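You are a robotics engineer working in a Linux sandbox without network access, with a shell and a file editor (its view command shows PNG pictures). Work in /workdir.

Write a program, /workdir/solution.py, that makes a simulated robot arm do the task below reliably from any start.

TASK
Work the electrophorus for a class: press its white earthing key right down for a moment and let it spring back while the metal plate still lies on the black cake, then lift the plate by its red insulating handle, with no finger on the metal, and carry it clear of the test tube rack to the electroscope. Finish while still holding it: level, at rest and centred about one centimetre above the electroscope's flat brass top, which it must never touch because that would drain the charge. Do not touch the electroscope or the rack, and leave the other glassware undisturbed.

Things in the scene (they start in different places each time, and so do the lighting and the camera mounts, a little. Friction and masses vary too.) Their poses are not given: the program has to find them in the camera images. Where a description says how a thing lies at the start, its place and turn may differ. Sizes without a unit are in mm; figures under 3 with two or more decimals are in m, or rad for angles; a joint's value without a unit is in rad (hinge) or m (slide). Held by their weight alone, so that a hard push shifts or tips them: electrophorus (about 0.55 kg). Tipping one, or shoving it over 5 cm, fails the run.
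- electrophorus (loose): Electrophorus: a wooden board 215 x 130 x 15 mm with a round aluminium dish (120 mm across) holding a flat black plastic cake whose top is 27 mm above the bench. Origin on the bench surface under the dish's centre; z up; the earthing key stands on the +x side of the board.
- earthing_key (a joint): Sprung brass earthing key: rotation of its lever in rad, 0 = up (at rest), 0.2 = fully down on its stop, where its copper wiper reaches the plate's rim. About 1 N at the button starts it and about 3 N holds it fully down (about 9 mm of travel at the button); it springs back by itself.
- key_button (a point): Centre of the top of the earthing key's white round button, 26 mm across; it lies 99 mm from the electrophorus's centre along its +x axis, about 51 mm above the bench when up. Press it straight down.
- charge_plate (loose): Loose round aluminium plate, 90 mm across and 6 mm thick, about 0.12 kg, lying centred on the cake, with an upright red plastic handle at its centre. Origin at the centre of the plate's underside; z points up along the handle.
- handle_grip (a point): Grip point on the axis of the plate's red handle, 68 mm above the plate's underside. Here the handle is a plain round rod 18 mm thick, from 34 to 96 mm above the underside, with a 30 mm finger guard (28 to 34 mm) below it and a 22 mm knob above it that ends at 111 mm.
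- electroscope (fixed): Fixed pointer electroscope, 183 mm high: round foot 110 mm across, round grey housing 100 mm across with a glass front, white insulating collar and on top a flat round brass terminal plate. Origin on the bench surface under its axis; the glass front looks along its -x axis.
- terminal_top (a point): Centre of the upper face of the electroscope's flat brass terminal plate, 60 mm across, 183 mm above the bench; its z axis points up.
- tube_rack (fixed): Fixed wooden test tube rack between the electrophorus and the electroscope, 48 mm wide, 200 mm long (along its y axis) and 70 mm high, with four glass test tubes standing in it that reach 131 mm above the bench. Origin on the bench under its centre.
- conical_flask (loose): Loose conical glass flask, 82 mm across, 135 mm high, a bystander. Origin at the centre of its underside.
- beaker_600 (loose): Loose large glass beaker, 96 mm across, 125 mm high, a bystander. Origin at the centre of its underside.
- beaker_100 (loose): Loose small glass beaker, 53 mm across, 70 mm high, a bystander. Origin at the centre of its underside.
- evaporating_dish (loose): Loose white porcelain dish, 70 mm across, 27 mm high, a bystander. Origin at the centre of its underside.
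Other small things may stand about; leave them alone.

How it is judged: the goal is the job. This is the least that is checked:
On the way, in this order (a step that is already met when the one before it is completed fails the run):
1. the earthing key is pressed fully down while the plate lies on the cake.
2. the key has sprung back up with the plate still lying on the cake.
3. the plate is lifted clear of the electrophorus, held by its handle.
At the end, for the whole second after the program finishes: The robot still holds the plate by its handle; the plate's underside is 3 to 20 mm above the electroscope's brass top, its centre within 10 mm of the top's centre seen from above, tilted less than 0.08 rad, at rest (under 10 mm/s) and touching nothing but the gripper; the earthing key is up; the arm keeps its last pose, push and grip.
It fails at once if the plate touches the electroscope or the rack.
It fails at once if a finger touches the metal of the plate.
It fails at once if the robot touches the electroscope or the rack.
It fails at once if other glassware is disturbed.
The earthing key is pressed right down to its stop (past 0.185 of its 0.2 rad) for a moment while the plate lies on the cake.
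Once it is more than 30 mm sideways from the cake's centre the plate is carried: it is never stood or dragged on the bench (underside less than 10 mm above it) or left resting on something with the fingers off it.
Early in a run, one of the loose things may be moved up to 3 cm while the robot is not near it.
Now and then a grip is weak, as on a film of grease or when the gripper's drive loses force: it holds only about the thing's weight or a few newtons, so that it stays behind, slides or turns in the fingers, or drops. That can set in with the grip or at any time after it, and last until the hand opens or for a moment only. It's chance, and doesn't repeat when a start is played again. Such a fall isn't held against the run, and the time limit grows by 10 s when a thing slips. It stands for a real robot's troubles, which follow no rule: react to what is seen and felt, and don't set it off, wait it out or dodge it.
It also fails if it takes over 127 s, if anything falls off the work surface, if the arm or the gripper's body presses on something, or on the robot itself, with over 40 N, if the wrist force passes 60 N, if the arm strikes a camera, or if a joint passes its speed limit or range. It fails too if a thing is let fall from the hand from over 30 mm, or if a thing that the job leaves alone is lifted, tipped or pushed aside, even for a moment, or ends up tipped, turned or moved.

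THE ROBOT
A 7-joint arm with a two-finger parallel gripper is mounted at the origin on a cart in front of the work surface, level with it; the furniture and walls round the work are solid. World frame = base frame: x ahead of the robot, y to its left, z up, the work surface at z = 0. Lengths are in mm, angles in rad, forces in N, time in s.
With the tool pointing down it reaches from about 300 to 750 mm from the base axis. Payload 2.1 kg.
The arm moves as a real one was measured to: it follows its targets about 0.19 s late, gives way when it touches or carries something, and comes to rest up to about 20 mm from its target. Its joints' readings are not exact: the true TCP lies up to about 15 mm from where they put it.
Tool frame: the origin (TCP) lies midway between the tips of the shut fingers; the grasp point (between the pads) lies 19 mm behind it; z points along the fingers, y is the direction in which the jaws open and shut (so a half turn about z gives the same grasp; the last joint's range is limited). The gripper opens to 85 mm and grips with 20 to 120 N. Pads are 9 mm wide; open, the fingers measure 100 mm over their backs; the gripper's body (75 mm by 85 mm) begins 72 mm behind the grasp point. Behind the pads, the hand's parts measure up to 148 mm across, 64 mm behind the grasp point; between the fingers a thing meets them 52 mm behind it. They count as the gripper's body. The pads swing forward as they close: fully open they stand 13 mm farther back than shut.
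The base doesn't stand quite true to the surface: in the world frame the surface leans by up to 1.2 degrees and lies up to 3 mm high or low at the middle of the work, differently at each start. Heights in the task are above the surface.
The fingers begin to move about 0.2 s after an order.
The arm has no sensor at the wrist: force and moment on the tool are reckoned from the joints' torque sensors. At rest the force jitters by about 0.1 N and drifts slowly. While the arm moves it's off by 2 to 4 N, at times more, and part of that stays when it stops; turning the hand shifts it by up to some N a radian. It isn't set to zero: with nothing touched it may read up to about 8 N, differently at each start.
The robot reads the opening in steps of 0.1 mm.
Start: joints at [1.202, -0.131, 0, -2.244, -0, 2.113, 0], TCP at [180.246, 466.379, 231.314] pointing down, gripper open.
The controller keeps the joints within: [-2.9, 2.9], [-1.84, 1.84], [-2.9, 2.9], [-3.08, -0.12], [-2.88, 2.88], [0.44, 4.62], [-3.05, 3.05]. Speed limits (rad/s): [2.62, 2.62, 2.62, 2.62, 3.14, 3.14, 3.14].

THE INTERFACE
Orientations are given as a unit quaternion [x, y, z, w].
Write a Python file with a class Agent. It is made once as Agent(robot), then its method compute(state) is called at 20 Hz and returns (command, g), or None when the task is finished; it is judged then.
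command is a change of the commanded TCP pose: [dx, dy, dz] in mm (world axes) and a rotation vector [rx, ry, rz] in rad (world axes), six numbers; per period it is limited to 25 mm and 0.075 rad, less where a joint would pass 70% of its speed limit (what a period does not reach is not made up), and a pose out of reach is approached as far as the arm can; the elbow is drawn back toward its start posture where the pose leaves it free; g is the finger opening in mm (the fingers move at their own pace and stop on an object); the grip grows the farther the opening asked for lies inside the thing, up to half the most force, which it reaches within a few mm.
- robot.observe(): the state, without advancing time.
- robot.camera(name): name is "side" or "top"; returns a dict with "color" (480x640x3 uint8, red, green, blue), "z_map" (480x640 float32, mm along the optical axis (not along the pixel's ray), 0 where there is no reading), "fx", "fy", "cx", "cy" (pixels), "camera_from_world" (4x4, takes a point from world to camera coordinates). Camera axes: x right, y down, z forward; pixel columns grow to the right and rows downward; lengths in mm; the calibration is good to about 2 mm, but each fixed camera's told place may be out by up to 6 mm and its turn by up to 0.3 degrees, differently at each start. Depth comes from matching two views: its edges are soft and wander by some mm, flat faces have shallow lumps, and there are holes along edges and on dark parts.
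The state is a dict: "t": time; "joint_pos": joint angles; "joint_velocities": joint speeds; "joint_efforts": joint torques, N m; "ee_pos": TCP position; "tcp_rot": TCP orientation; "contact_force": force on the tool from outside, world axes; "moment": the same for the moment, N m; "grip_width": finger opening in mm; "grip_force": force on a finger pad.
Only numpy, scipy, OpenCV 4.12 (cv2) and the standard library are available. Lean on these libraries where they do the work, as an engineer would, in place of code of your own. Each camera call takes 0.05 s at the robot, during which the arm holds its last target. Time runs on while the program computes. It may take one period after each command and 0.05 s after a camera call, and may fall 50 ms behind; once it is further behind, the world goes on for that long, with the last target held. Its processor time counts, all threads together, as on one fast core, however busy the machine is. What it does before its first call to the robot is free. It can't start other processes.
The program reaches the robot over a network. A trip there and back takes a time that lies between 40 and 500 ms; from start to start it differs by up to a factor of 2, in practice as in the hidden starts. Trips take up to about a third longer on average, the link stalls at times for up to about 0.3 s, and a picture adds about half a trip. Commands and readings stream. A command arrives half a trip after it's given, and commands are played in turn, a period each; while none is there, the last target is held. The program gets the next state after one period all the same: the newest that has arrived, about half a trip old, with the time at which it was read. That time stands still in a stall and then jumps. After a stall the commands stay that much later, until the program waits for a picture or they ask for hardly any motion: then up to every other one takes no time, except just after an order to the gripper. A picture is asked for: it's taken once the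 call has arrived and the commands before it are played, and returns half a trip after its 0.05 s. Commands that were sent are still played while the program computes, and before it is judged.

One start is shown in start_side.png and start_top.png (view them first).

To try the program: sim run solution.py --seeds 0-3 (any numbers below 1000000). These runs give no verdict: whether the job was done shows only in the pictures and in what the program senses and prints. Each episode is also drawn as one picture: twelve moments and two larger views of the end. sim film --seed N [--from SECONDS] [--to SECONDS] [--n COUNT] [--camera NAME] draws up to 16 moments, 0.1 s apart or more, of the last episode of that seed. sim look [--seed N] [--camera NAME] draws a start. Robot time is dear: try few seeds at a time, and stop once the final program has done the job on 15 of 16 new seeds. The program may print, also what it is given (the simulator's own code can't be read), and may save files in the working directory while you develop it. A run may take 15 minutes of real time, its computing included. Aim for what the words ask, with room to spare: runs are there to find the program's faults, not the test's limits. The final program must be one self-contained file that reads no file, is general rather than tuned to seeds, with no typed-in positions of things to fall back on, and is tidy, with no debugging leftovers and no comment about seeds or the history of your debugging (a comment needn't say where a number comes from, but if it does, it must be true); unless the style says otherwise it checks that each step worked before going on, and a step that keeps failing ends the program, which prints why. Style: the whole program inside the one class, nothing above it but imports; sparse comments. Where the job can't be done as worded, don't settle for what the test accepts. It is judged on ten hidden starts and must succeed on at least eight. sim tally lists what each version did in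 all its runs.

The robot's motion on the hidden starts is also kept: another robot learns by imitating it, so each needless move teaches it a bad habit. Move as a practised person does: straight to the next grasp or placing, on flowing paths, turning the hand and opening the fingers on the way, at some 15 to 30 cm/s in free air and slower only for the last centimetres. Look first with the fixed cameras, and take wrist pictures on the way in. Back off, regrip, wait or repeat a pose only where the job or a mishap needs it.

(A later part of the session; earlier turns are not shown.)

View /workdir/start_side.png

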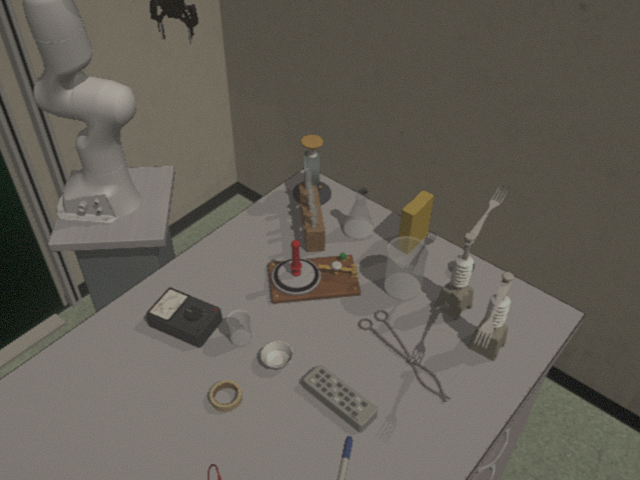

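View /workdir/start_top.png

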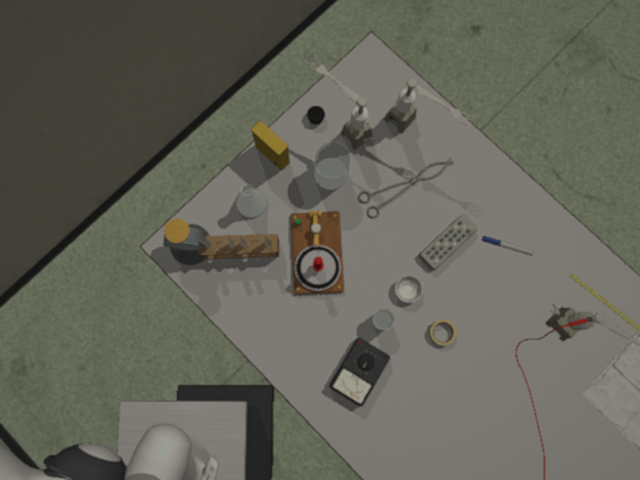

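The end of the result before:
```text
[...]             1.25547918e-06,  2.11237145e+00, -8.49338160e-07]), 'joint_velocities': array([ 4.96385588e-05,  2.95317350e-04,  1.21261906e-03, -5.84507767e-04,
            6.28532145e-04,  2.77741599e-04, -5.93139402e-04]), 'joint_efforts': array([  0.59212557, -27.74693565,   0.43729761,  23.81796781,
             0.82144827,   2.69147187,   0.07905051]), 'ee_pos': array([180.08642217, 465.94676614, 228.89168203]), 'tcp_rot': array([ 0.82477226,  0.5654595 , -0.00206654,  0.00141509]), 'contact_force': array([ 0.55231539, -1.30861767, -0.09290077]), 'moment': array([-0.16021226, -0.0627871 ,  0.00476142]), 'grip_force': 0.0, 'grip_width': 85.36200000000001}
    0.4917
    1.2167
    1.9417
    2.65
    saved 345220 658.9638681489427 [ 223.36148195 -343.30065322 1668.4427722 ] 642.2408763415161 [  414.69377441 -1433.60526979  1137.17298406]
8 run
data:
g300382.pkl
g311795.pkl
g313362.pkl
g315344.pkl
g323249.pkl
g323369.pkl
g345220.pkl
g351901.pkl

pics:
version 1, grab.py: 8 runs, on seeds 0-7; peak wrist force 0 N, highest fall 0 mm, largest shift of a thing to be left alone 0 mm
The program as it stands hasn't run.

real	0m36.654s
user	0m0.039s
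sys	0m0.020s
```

```bash
cd /workdir; i=0; for h in 315344 323249 311795 323369 300382 313362 351901 345220; do mv data/g$h.pkl data/s$i.pkl; i=$((i+1)); done
cat > v.py <<'E'
import pickle,numpy as np,cv2
D=[pickle.load(open(f'data/s{i}.pkl','rb')) for i in range(8)]
for n in('top','side'):
    im=[d[n+'0']['color'][...,::-1] for d in D]
    cv2.imwrite(f'all_{n}.png',np.vstack([np.hstack(im[i:i+3]+([im[0]*0] if i==6 else [])) for i in (0,3,6)]))
E
python3 v.py; python3 -c "import matplotlib; print(1)"; ls pics
```

View /workdir/all_top.png

View /workdir/all_side.png

```text
Traceback (most recent call last):
  File "<string>", line 1, in <module>
    import matplotlib; print(1)
    ^^^^^^^^^^^^^^^^^
ModuleNotFoundError: No module named 'matplotlib'
```

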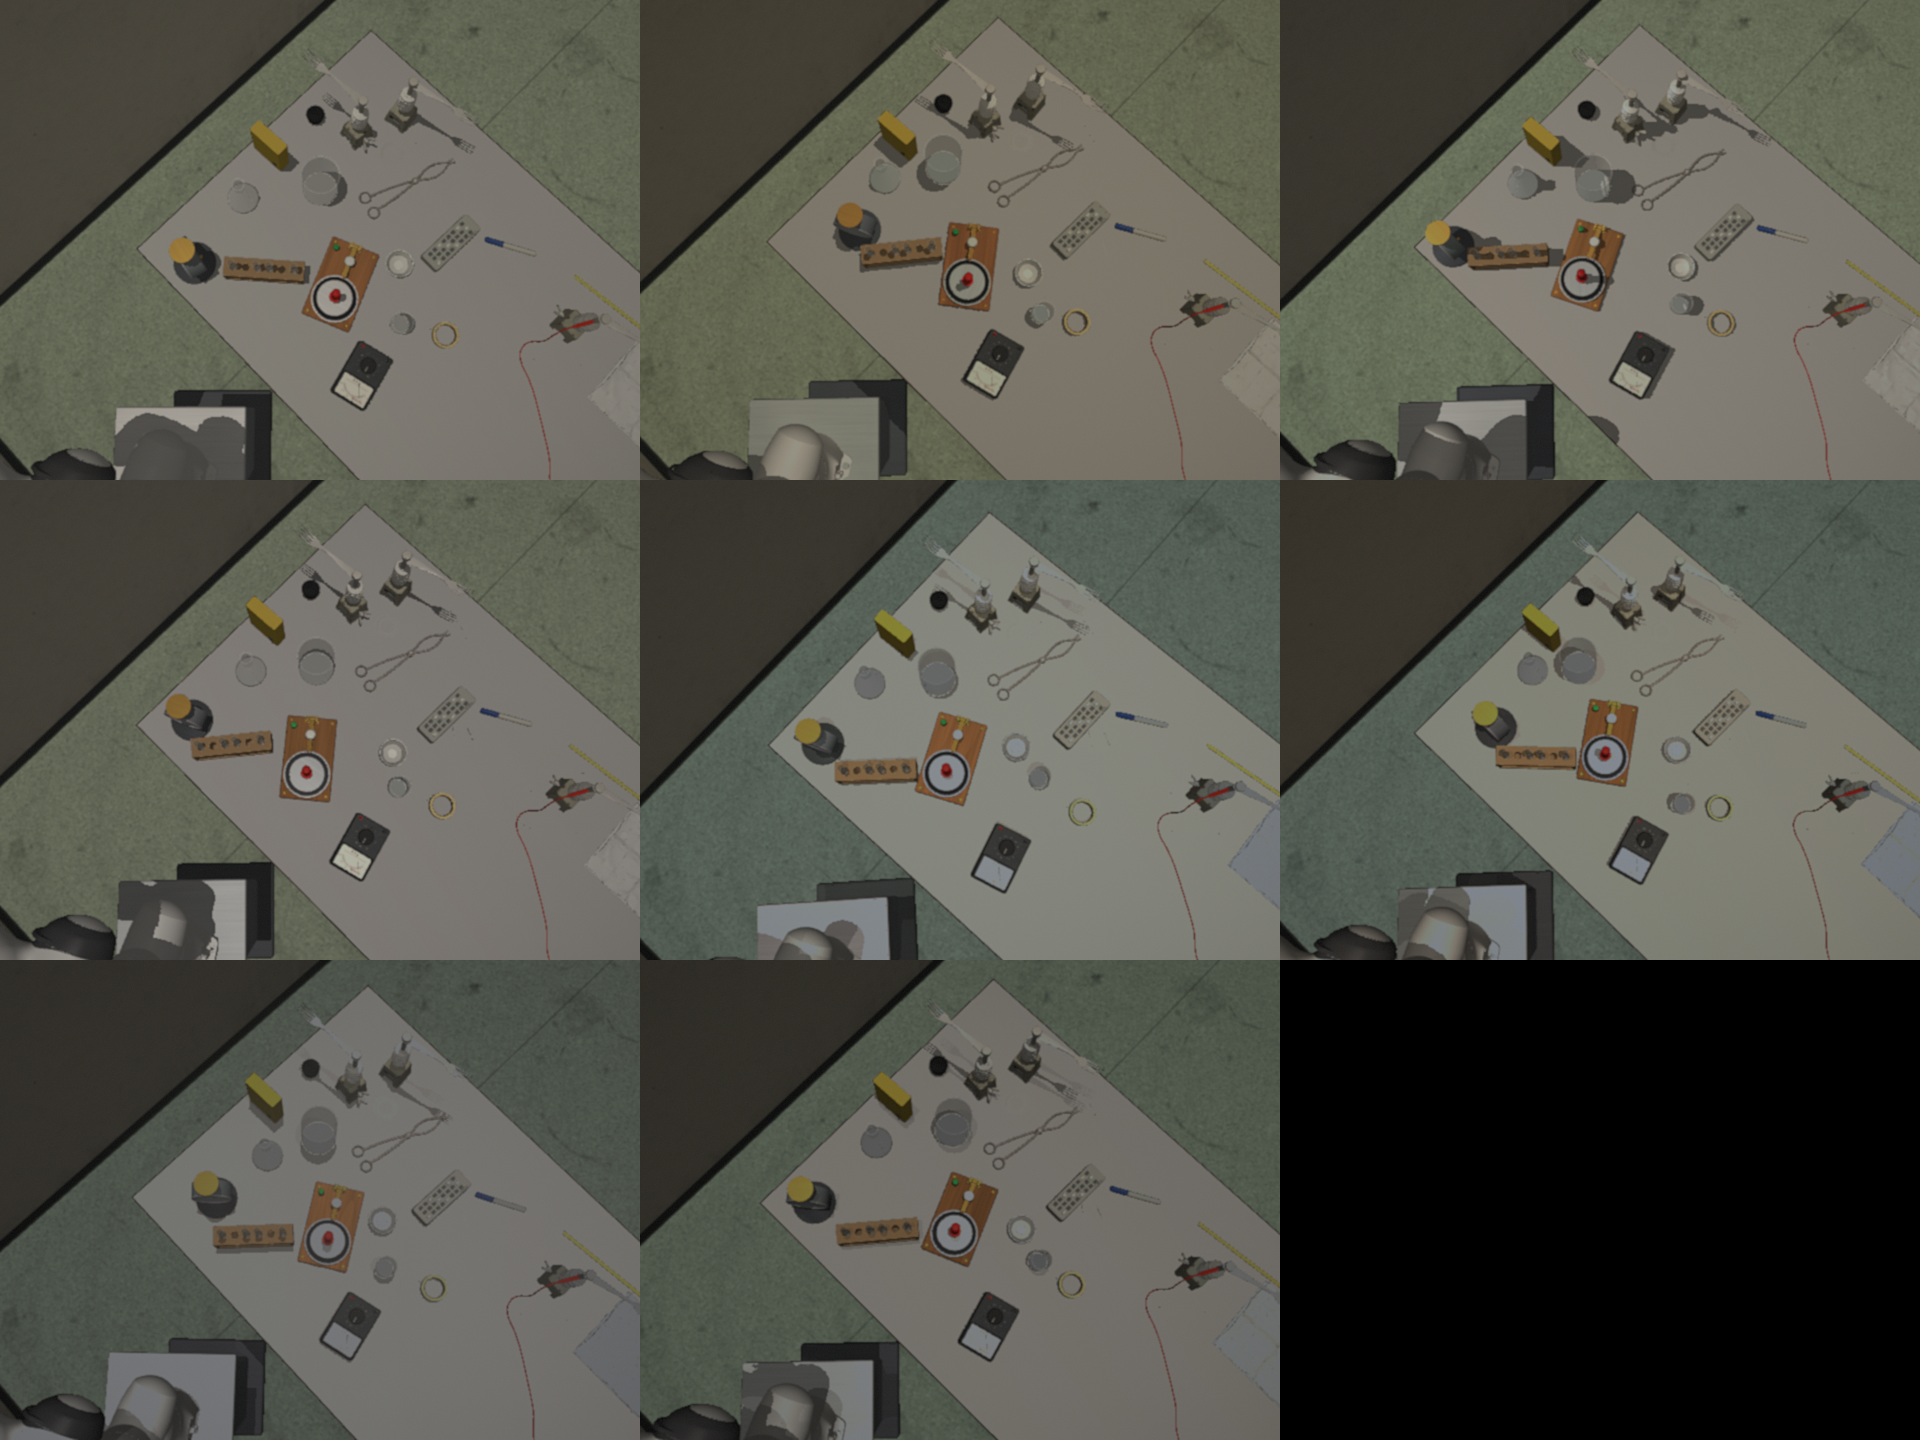

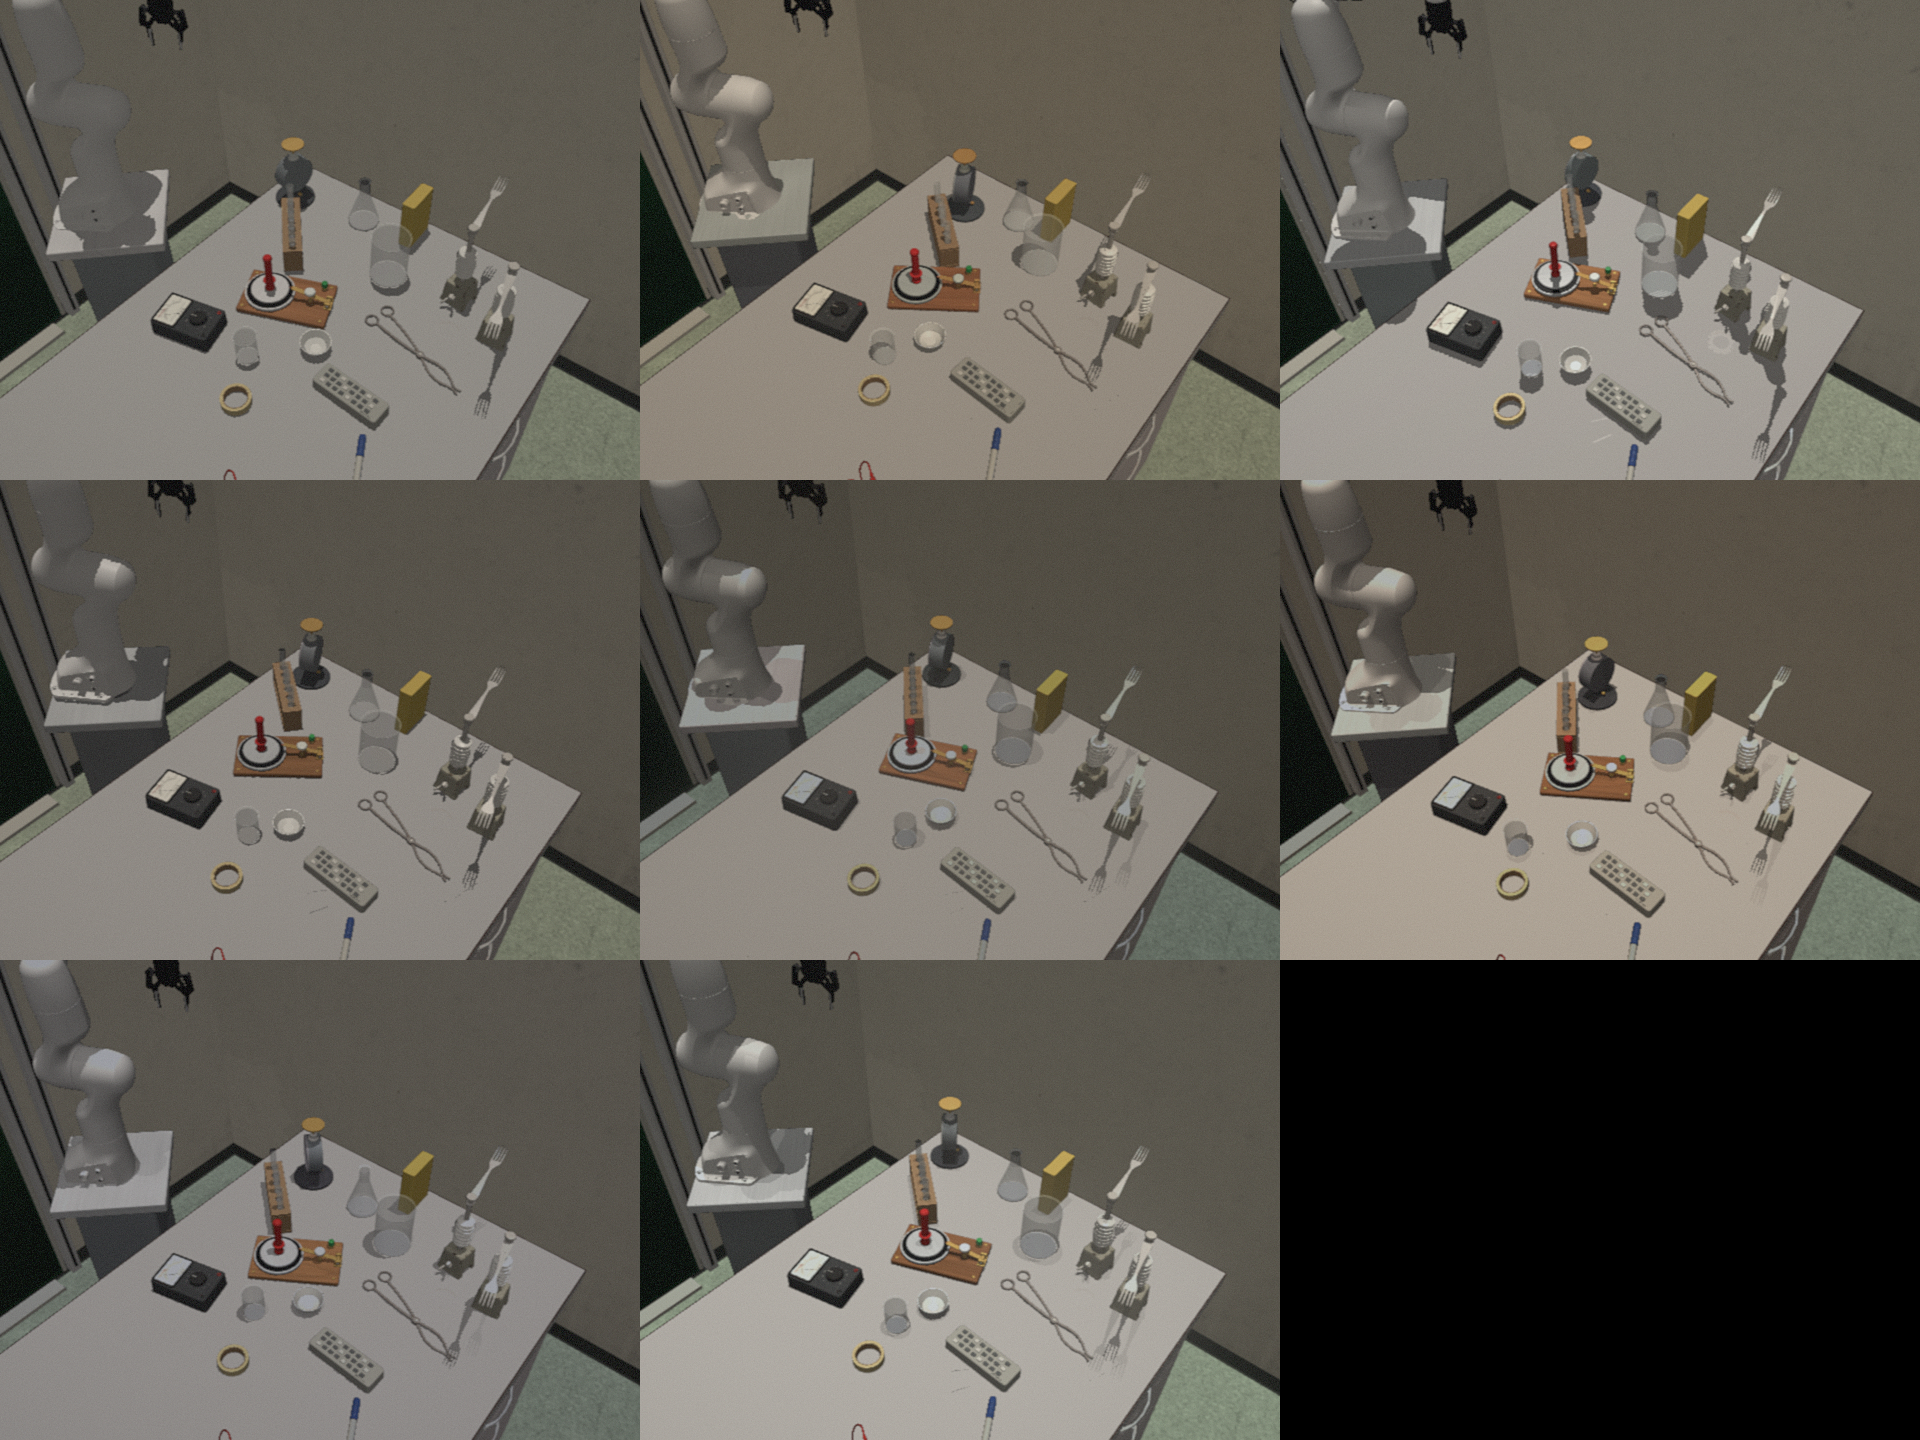

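```bash
cd /workdir; cat > lib.py <<'E'
import pickle,numpy as np,cv2
np.set_printoptions(precision=1,suppress=True,linewidth=160)
def load(i): return pickle.load(open(f'data/s{i}.pkl','rb'))
def cloud(c):
    v,u=np.mgrid[:480,:640]; z=c['z_map']
    P=np.stack([(u-c['cx'])/c['fx']*z,(v-c['cy'])/c['fy']*z,z],-1)
    T=np.linalg.inv(c['camera_from_world']); return P@T[:3,:3].T+T[:3,3]
def proj(c,p):
    T=c['camera_from_world']; q=np.asarray(p)@T[:3,:3].T+T[:3,3]
    return np.stack([q[...,0]/q[...,2]*c['fx']+c['cx'],q[...,1]/q[...,2]*c['fy']+c['cy']],-1)
def crop(c,u,v,w=60,s=5,lo=-10,hi=200):
    u=int(np.clip(u,w,640-w));v=int(np.clip(v,w,480-w))
    sl=np.s_[v-w:v+w,u-w:u+w]
    a=c['color'][sl][...,::-1]; h=cloud(c)[sl][...,2]
    b=cv2.applyColorMap(np.clip((h-lo)/(hi-lo)*255,0,255).astype('u1'),cv2.COLORMAP_TURBO); b[c['z_map'][sl]==0]=0
    return cv2.resize(np.vstack([cv2.convertScaleAbs(a,alpha=1.4),b]),None,fx=s,fy=s,interpolation=cv2.INTER_NEAREST)
E
cat > v.py <<'E'
from lib import *
d=load(0);t=d['top0'];s=d['side0']
print(t['cx'],t['cy'],t['fy'],s['cx'],s['cy'])
cv2.imwrite('a.png',np.hstack([crop(t,340,282,50),crop(t,190,260,50),crop(s,285,290,50),crop(s,293,170,50)]))
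for c,L in((t,[(335,294),(350,261),(181,250),(320,180),(265,270),(360,100),(315,60)]),(s,[(267,258),(311,293),(292,144)])):
  for u,v in L: print(cloud(c)[v,u])
for i in range(8):
  d=load(i)
  for n in('top0','top1','side0','side1'):
    P=cloud(d[n]).reshape(-1,3);P=P[(abs(P[:,2])<25)&(np.hypot(P[:,0]-450,P[:,1]+250)<350)]
    for th in(15,6,4,4):
      A=np.c_[P[:,0]-450,P[:,1]+250,np.ones(len(P))];k=np.linalg.lstsq(A,P[:,2],rcond=None)[0];r=P[:,2]-A@k;P=P[abs(r)<th]
    print(i,n,np.round(k*[1000,1000,1],1),r.std().round(2))
E
python3 v.py
```

View /workdir/a.png

```text
308.978184233037 237.18417798406867 658.9638681489427 318.03205780228257 242.52397551097079
[ 419.3 -380.1  110.8]
[ 509.4 -420.5   47.6]
[515.1 -22.3 181. ]
[ 738.  -347.2   -9.8]
[ 481.1 -210.6   90.3]
[ 238.5 -333.1 1680.6]
[ 238.5 -333.1 1680.6]
[  424.  -1408.9  1151.2]
[ 506.4 -417.6   43.9]
[506.1 -10.6 178. ]
0 top0 [5.6 9.2 1.3] 2.25
0 top1 [ 4.6 12.2  1.4] 2.26
0 side0 [-4.2 10.6  4.5] 2.18
0 side1 [-2.  12.8  4.2] 2.21
1 top0 [-14.4  -3.9 -10.3] 2.24
1 top1 [-17.   -2.5  -9.8] 2.25
1 side0 [-19.3  -5.7  -0.3] 2.21
1 side1 [-16.2  -8.6  -0.5] 2.21
2 top0 [ 8.4 13.1 -2.9] 2.24
2 top1 [13.9 10.9 -3.1] 2.25
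2 side0 [ 9.  12.8  4.6] 2.21
2 side1 [12.5  9.1  4.5] 2.21
3 top0 [22.9  0.1 -5.6] 2.24
3 top1 [23.8 -2.8 -5.6] 2.24
3 side0 [ 11.8   1.4 -10.1] 2.23
3 side1 [ 15.4   1.3 -10. ] 2.19
4 top0 [-10.1  -7.5   3.5] 2.24
4 top1 [-9.4 -8.   3. ] 2.25
4 side0 [-14.1  -1.4  -3.6] 2.21
4 side1 [-13.7   1.1  -2.7] 2.19
5 top0 [ 3.4 14.8 -3.1] 2.24
5 top1 [ 4.5  8.2 -3.7] 2.24
5 side0 [ 1.3 14.3 10.1] 2.19
5 side1 [-1.8 17.1 11.2] 2.19
6 top0 [-10.2  -5.1   0.2] 2.25
6 top1 [-12.   -3.1   0.3] 2.25
6 side0 [-11.7  -3.5   3.4] 2.21
6 side1 [-8.1 -3.9  2.8] 2.19
7 top0 [18.  10.3  8.9] 2.25
7 top1 [15.5 10.1  9. ] 2.22
7 side0 [15.   8.7  3.8] 2.18
7 side1 [16.6  8.2  4.1] 2.2
```

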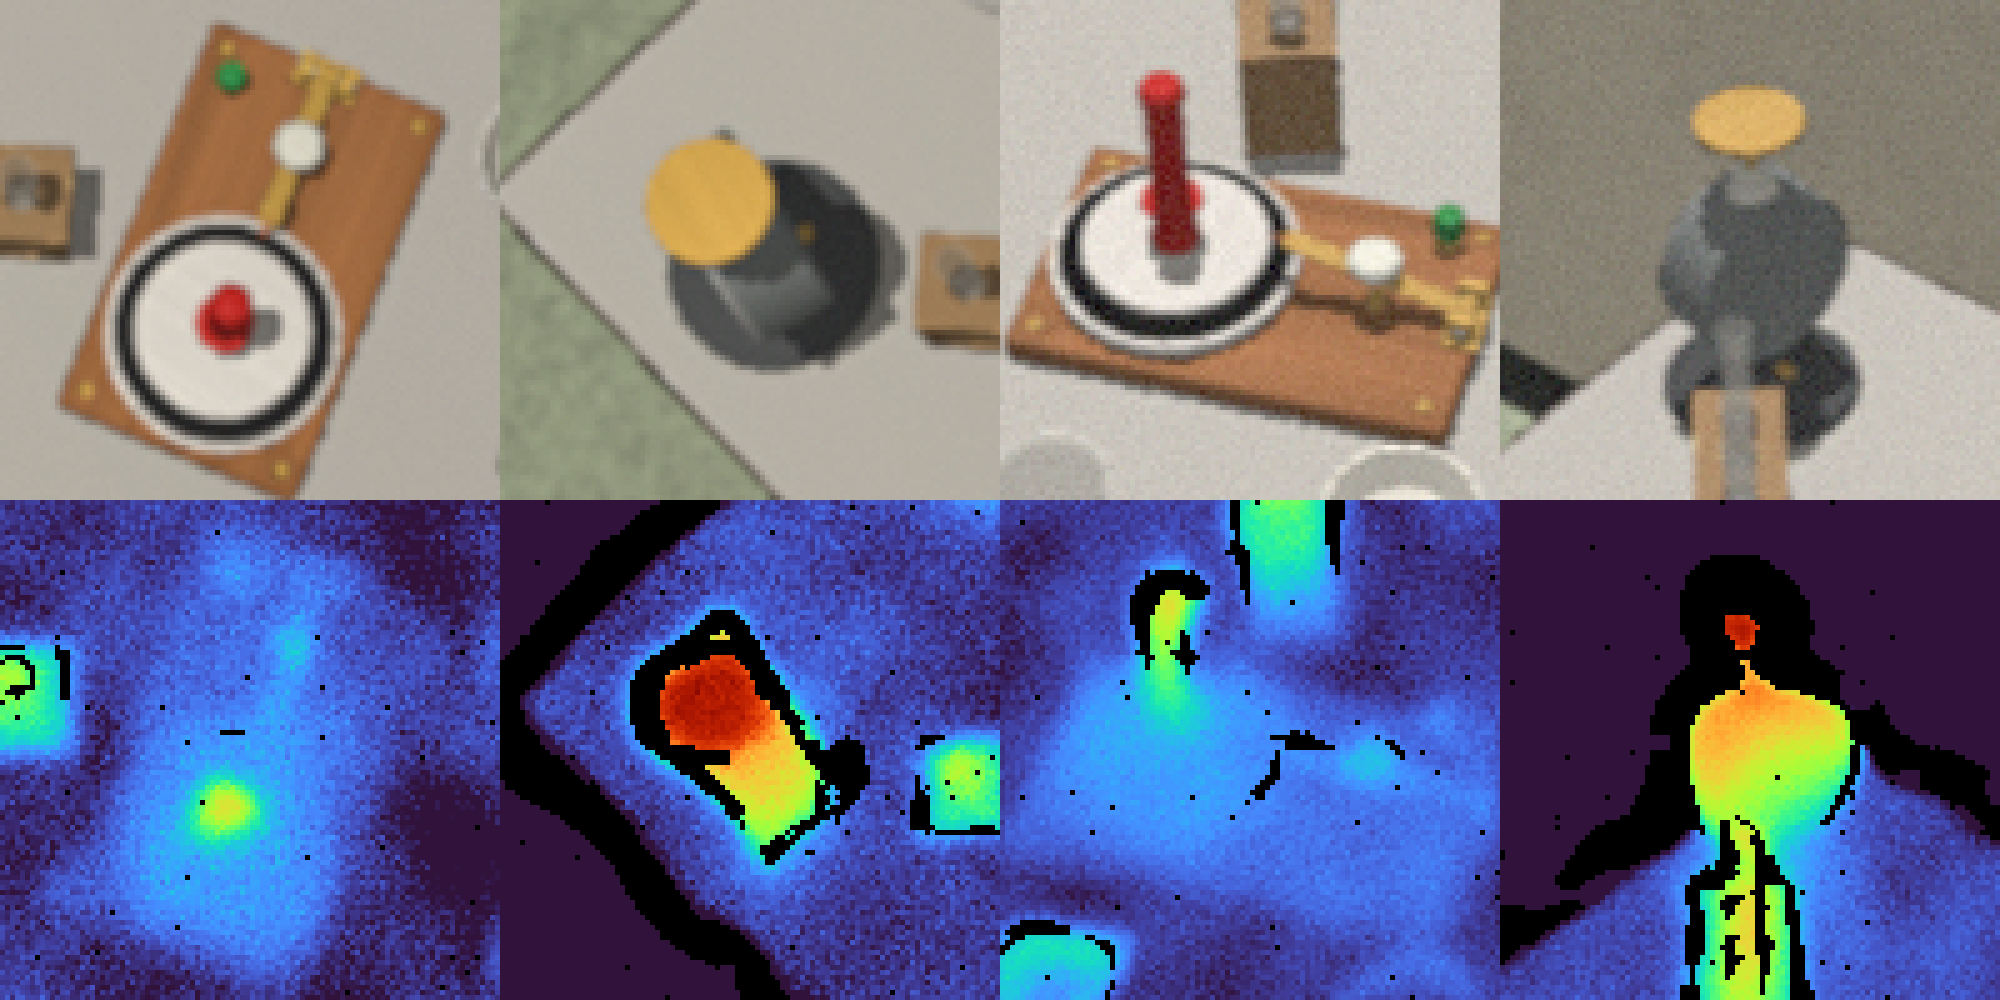

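```bash
cd /workdir; cat > exp1.py <<'E'
import numpy as np, pickle
from scipy.spatial.transform import Rotation as R
class Agent:
    def __init__(s, robot):
        s.r=robot; s.log=[]; s.pics=[]; s.gen=s.run(); s.g=85
    def compute(s, st):
        s.st=st
        o=next(s.gen,None)
        if o is None: pickle.dump((s.log,s.pics),open('/workdir/data/exp1.pkl','wb'))
        else: s.log.append((st,s.p.copy(),s.R.as_quat()))
        return o
    def move(s,p,yaw,T,hold=1.0):
        p0=s.p.copy();R0=s.R;R1=R.from_euler('z',yaw,degrees=True)*R.from_euler('x',np.pi);w=(R1*R0.inv()).as_rotvec()
        n=int(T*20)
        for i in range(1,n+1+int(hold*20)):
            u=min(i/n,1);u=u**3*(10-15*u+6*u*u)
            q=p0+(np.array(p)-p0)*u;Q=R.from_rotvec(w*u)*R0
            c=np.r_[q-s.p,(Q*s.R.inv()).as_rotvec()];s.p=q;s.R=Q
            yield c,s.g
        print(round(s.st['t'],2),p,np.round(s.st['ee_pos']-s.p,1),np.round((R.from_quat(s.st['tcp_rot'])*s.R.inv()).as_rotvec(),3),np.round(s.st['contact_force'],1),s.st['grip_width'])
    def snap(s): s.pics.append((s.st,s.r.camera('top'),s.r.camera('side'),s.r.observe()))
    def run(s):
        s.p=np.array([180.246, 466.379, 231.314]);s.R=R.from_quat(s.st['tcp_rot'])
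        s.snap();s.g=0
        yield from s.move([480,-20,300],20,3);s.snap()
        yield from s.move([508,-419,200],0,2.5);s.snap()
        yield from s.move([508,-419,95],0,1.2);s.snap()
        for d in([3,0,0],[6,0,0],[9,0,0],[9,3,0],[9,6,0],[9,9,0],[9,9,3],[9,9,6],[0,0,20]):
            yield from s.move(np.array([508,-419,95])+d,0,.3)
        yield from s.move([508,-419,115],-45,1.2);s.snap()
        yield from s.move([508,-419,130],-90,1.2);s.snap()
        yield from s.move([508,-419,190],-45,1.2,0);s.g=50
        yield from s.move([419,-380,180],0,1.2);s.snap()
E
sim run exp1.py --seeds 0
cat > v.py <<'E'
from lib import *
log,pics=pickle.load(open('data/exp1.pkl','rb'))
for k,n in((1,'a'),(2,'b')):
  ims=[crop(p[k],*proj(p[k],p[3]['ee_pos']+[0,0,40]),60 if k==2 else 80,4 if k==2 else 3,-10,600 if k==1 else 350) for p in pics]
  cv2.imwrite(n+'.png',np.vstack([np.hstack(ims[:4]),np.hstack(ims[4:]+[ims[0]*0])]))
E
python3 v.py
```

View /workdir/a.png

View /workdir/b.png

```text
seed 0: ran (39.34 s, 0.05 s of it while the program computed)
  peaks (forces smoothed over 0.04 s; joint_speed as a share of its limit): {'wrist_N': 0.82, 'joint_speed': 0.39}
  printed:
    5.02 [480, -20, 300] [ 0.9 -2.3 -5.8] [-0.012 -0.017 -0.01 ] [ 2.5 -0.8 -3.2] 0.0
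    9.72 [508, -419, 200] [ 1.4  1.3 -6.1] [-0.005 -0.014 -0.005] [ 3.8 -3.9 -2.4] 0.0
    13.14 [508, -419, 95] [-0.7  3.1 -5. ] [0.016 0.005 0.005] [ 5.9 -1.3 -1.6] 0.0
    15.65 [ 511 -419   95] [-2.5  4.6 -5.8] [0.016 0.005 0.005] [ 4.1 -2.9 -1.7] 0.0
    16.95 [ 514 -419   95] [-3.   5.1 -4.6] [0.014 0.002 0.005] [ 4.5 -2.  -2.9] 0.0
    18.25 [ 517 -419   95] [-3.4  5.5 -3.1] [ 0.012 -0.     0.005] [ 3.2 -1.  -3.3] 0.0
    19.55 [ 517 -416   95] [-2.   4.3 -3.1] [ 0.012 -0.     0.005] [ 4.8 -2.  -3.3] 0.0
    20.85 [ 517 -413   95] [-0.6  3.1 -3.2] [ 0.013 -0.     0.005] [ 5.3 -3.2 -2.9] 0.0
    22.15 [ 517 -410   95] [ 0.7  1.8 -3.2] [ 0.013 -0.001  0.005] [ 5.2 -1.6 -3.9] 0.0
    23.45 [ 517 -410   98] [ 0.7  1.8 -6.2] [ 0.013 -0.     0.005] [ 5.3 -1.7 -3.9] 0.0
    24.75 [ 517 -410  101] [ 0.8  1.7 -8.8] [ 0.013 -0.001  0.005] [ 5.1 -2.3 -3.4] 0.0
    26.05 [ 508 -419  115] [ 5.8 -2.2 -7.6] [-0.002 -0.017 -0.012] [ 4.2 -1.9 -0.2] 0.0
    28.25 [508, -419, 115] [ 3.4 -5.3 -6.7] [-0.019 -0.004  0.015] [ 2.4 -4.8 -2.5] 0.0
    31.85 [508, -419, 130] [ 1.1 -3.8 -9.9] [-0.021  0.003  0.014] [ 0.7 -6.8 -2. ] 0.0
    34.4 [508, -419, 190] [  4.8  -0.6 -36.6] [-0.005 -0.01  -0.368] [ 2.5 -6.5 -3.7] 0.0
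    36.6 [419, -380, 180] [ 1.9  0.  -5.5] [ 0.016  0.01  -0.016] [ 5.4 -1.4 -2.2] 49.938
seed 0 drawn, picture: /workdir/pics/film_9_0.png
1 run
```

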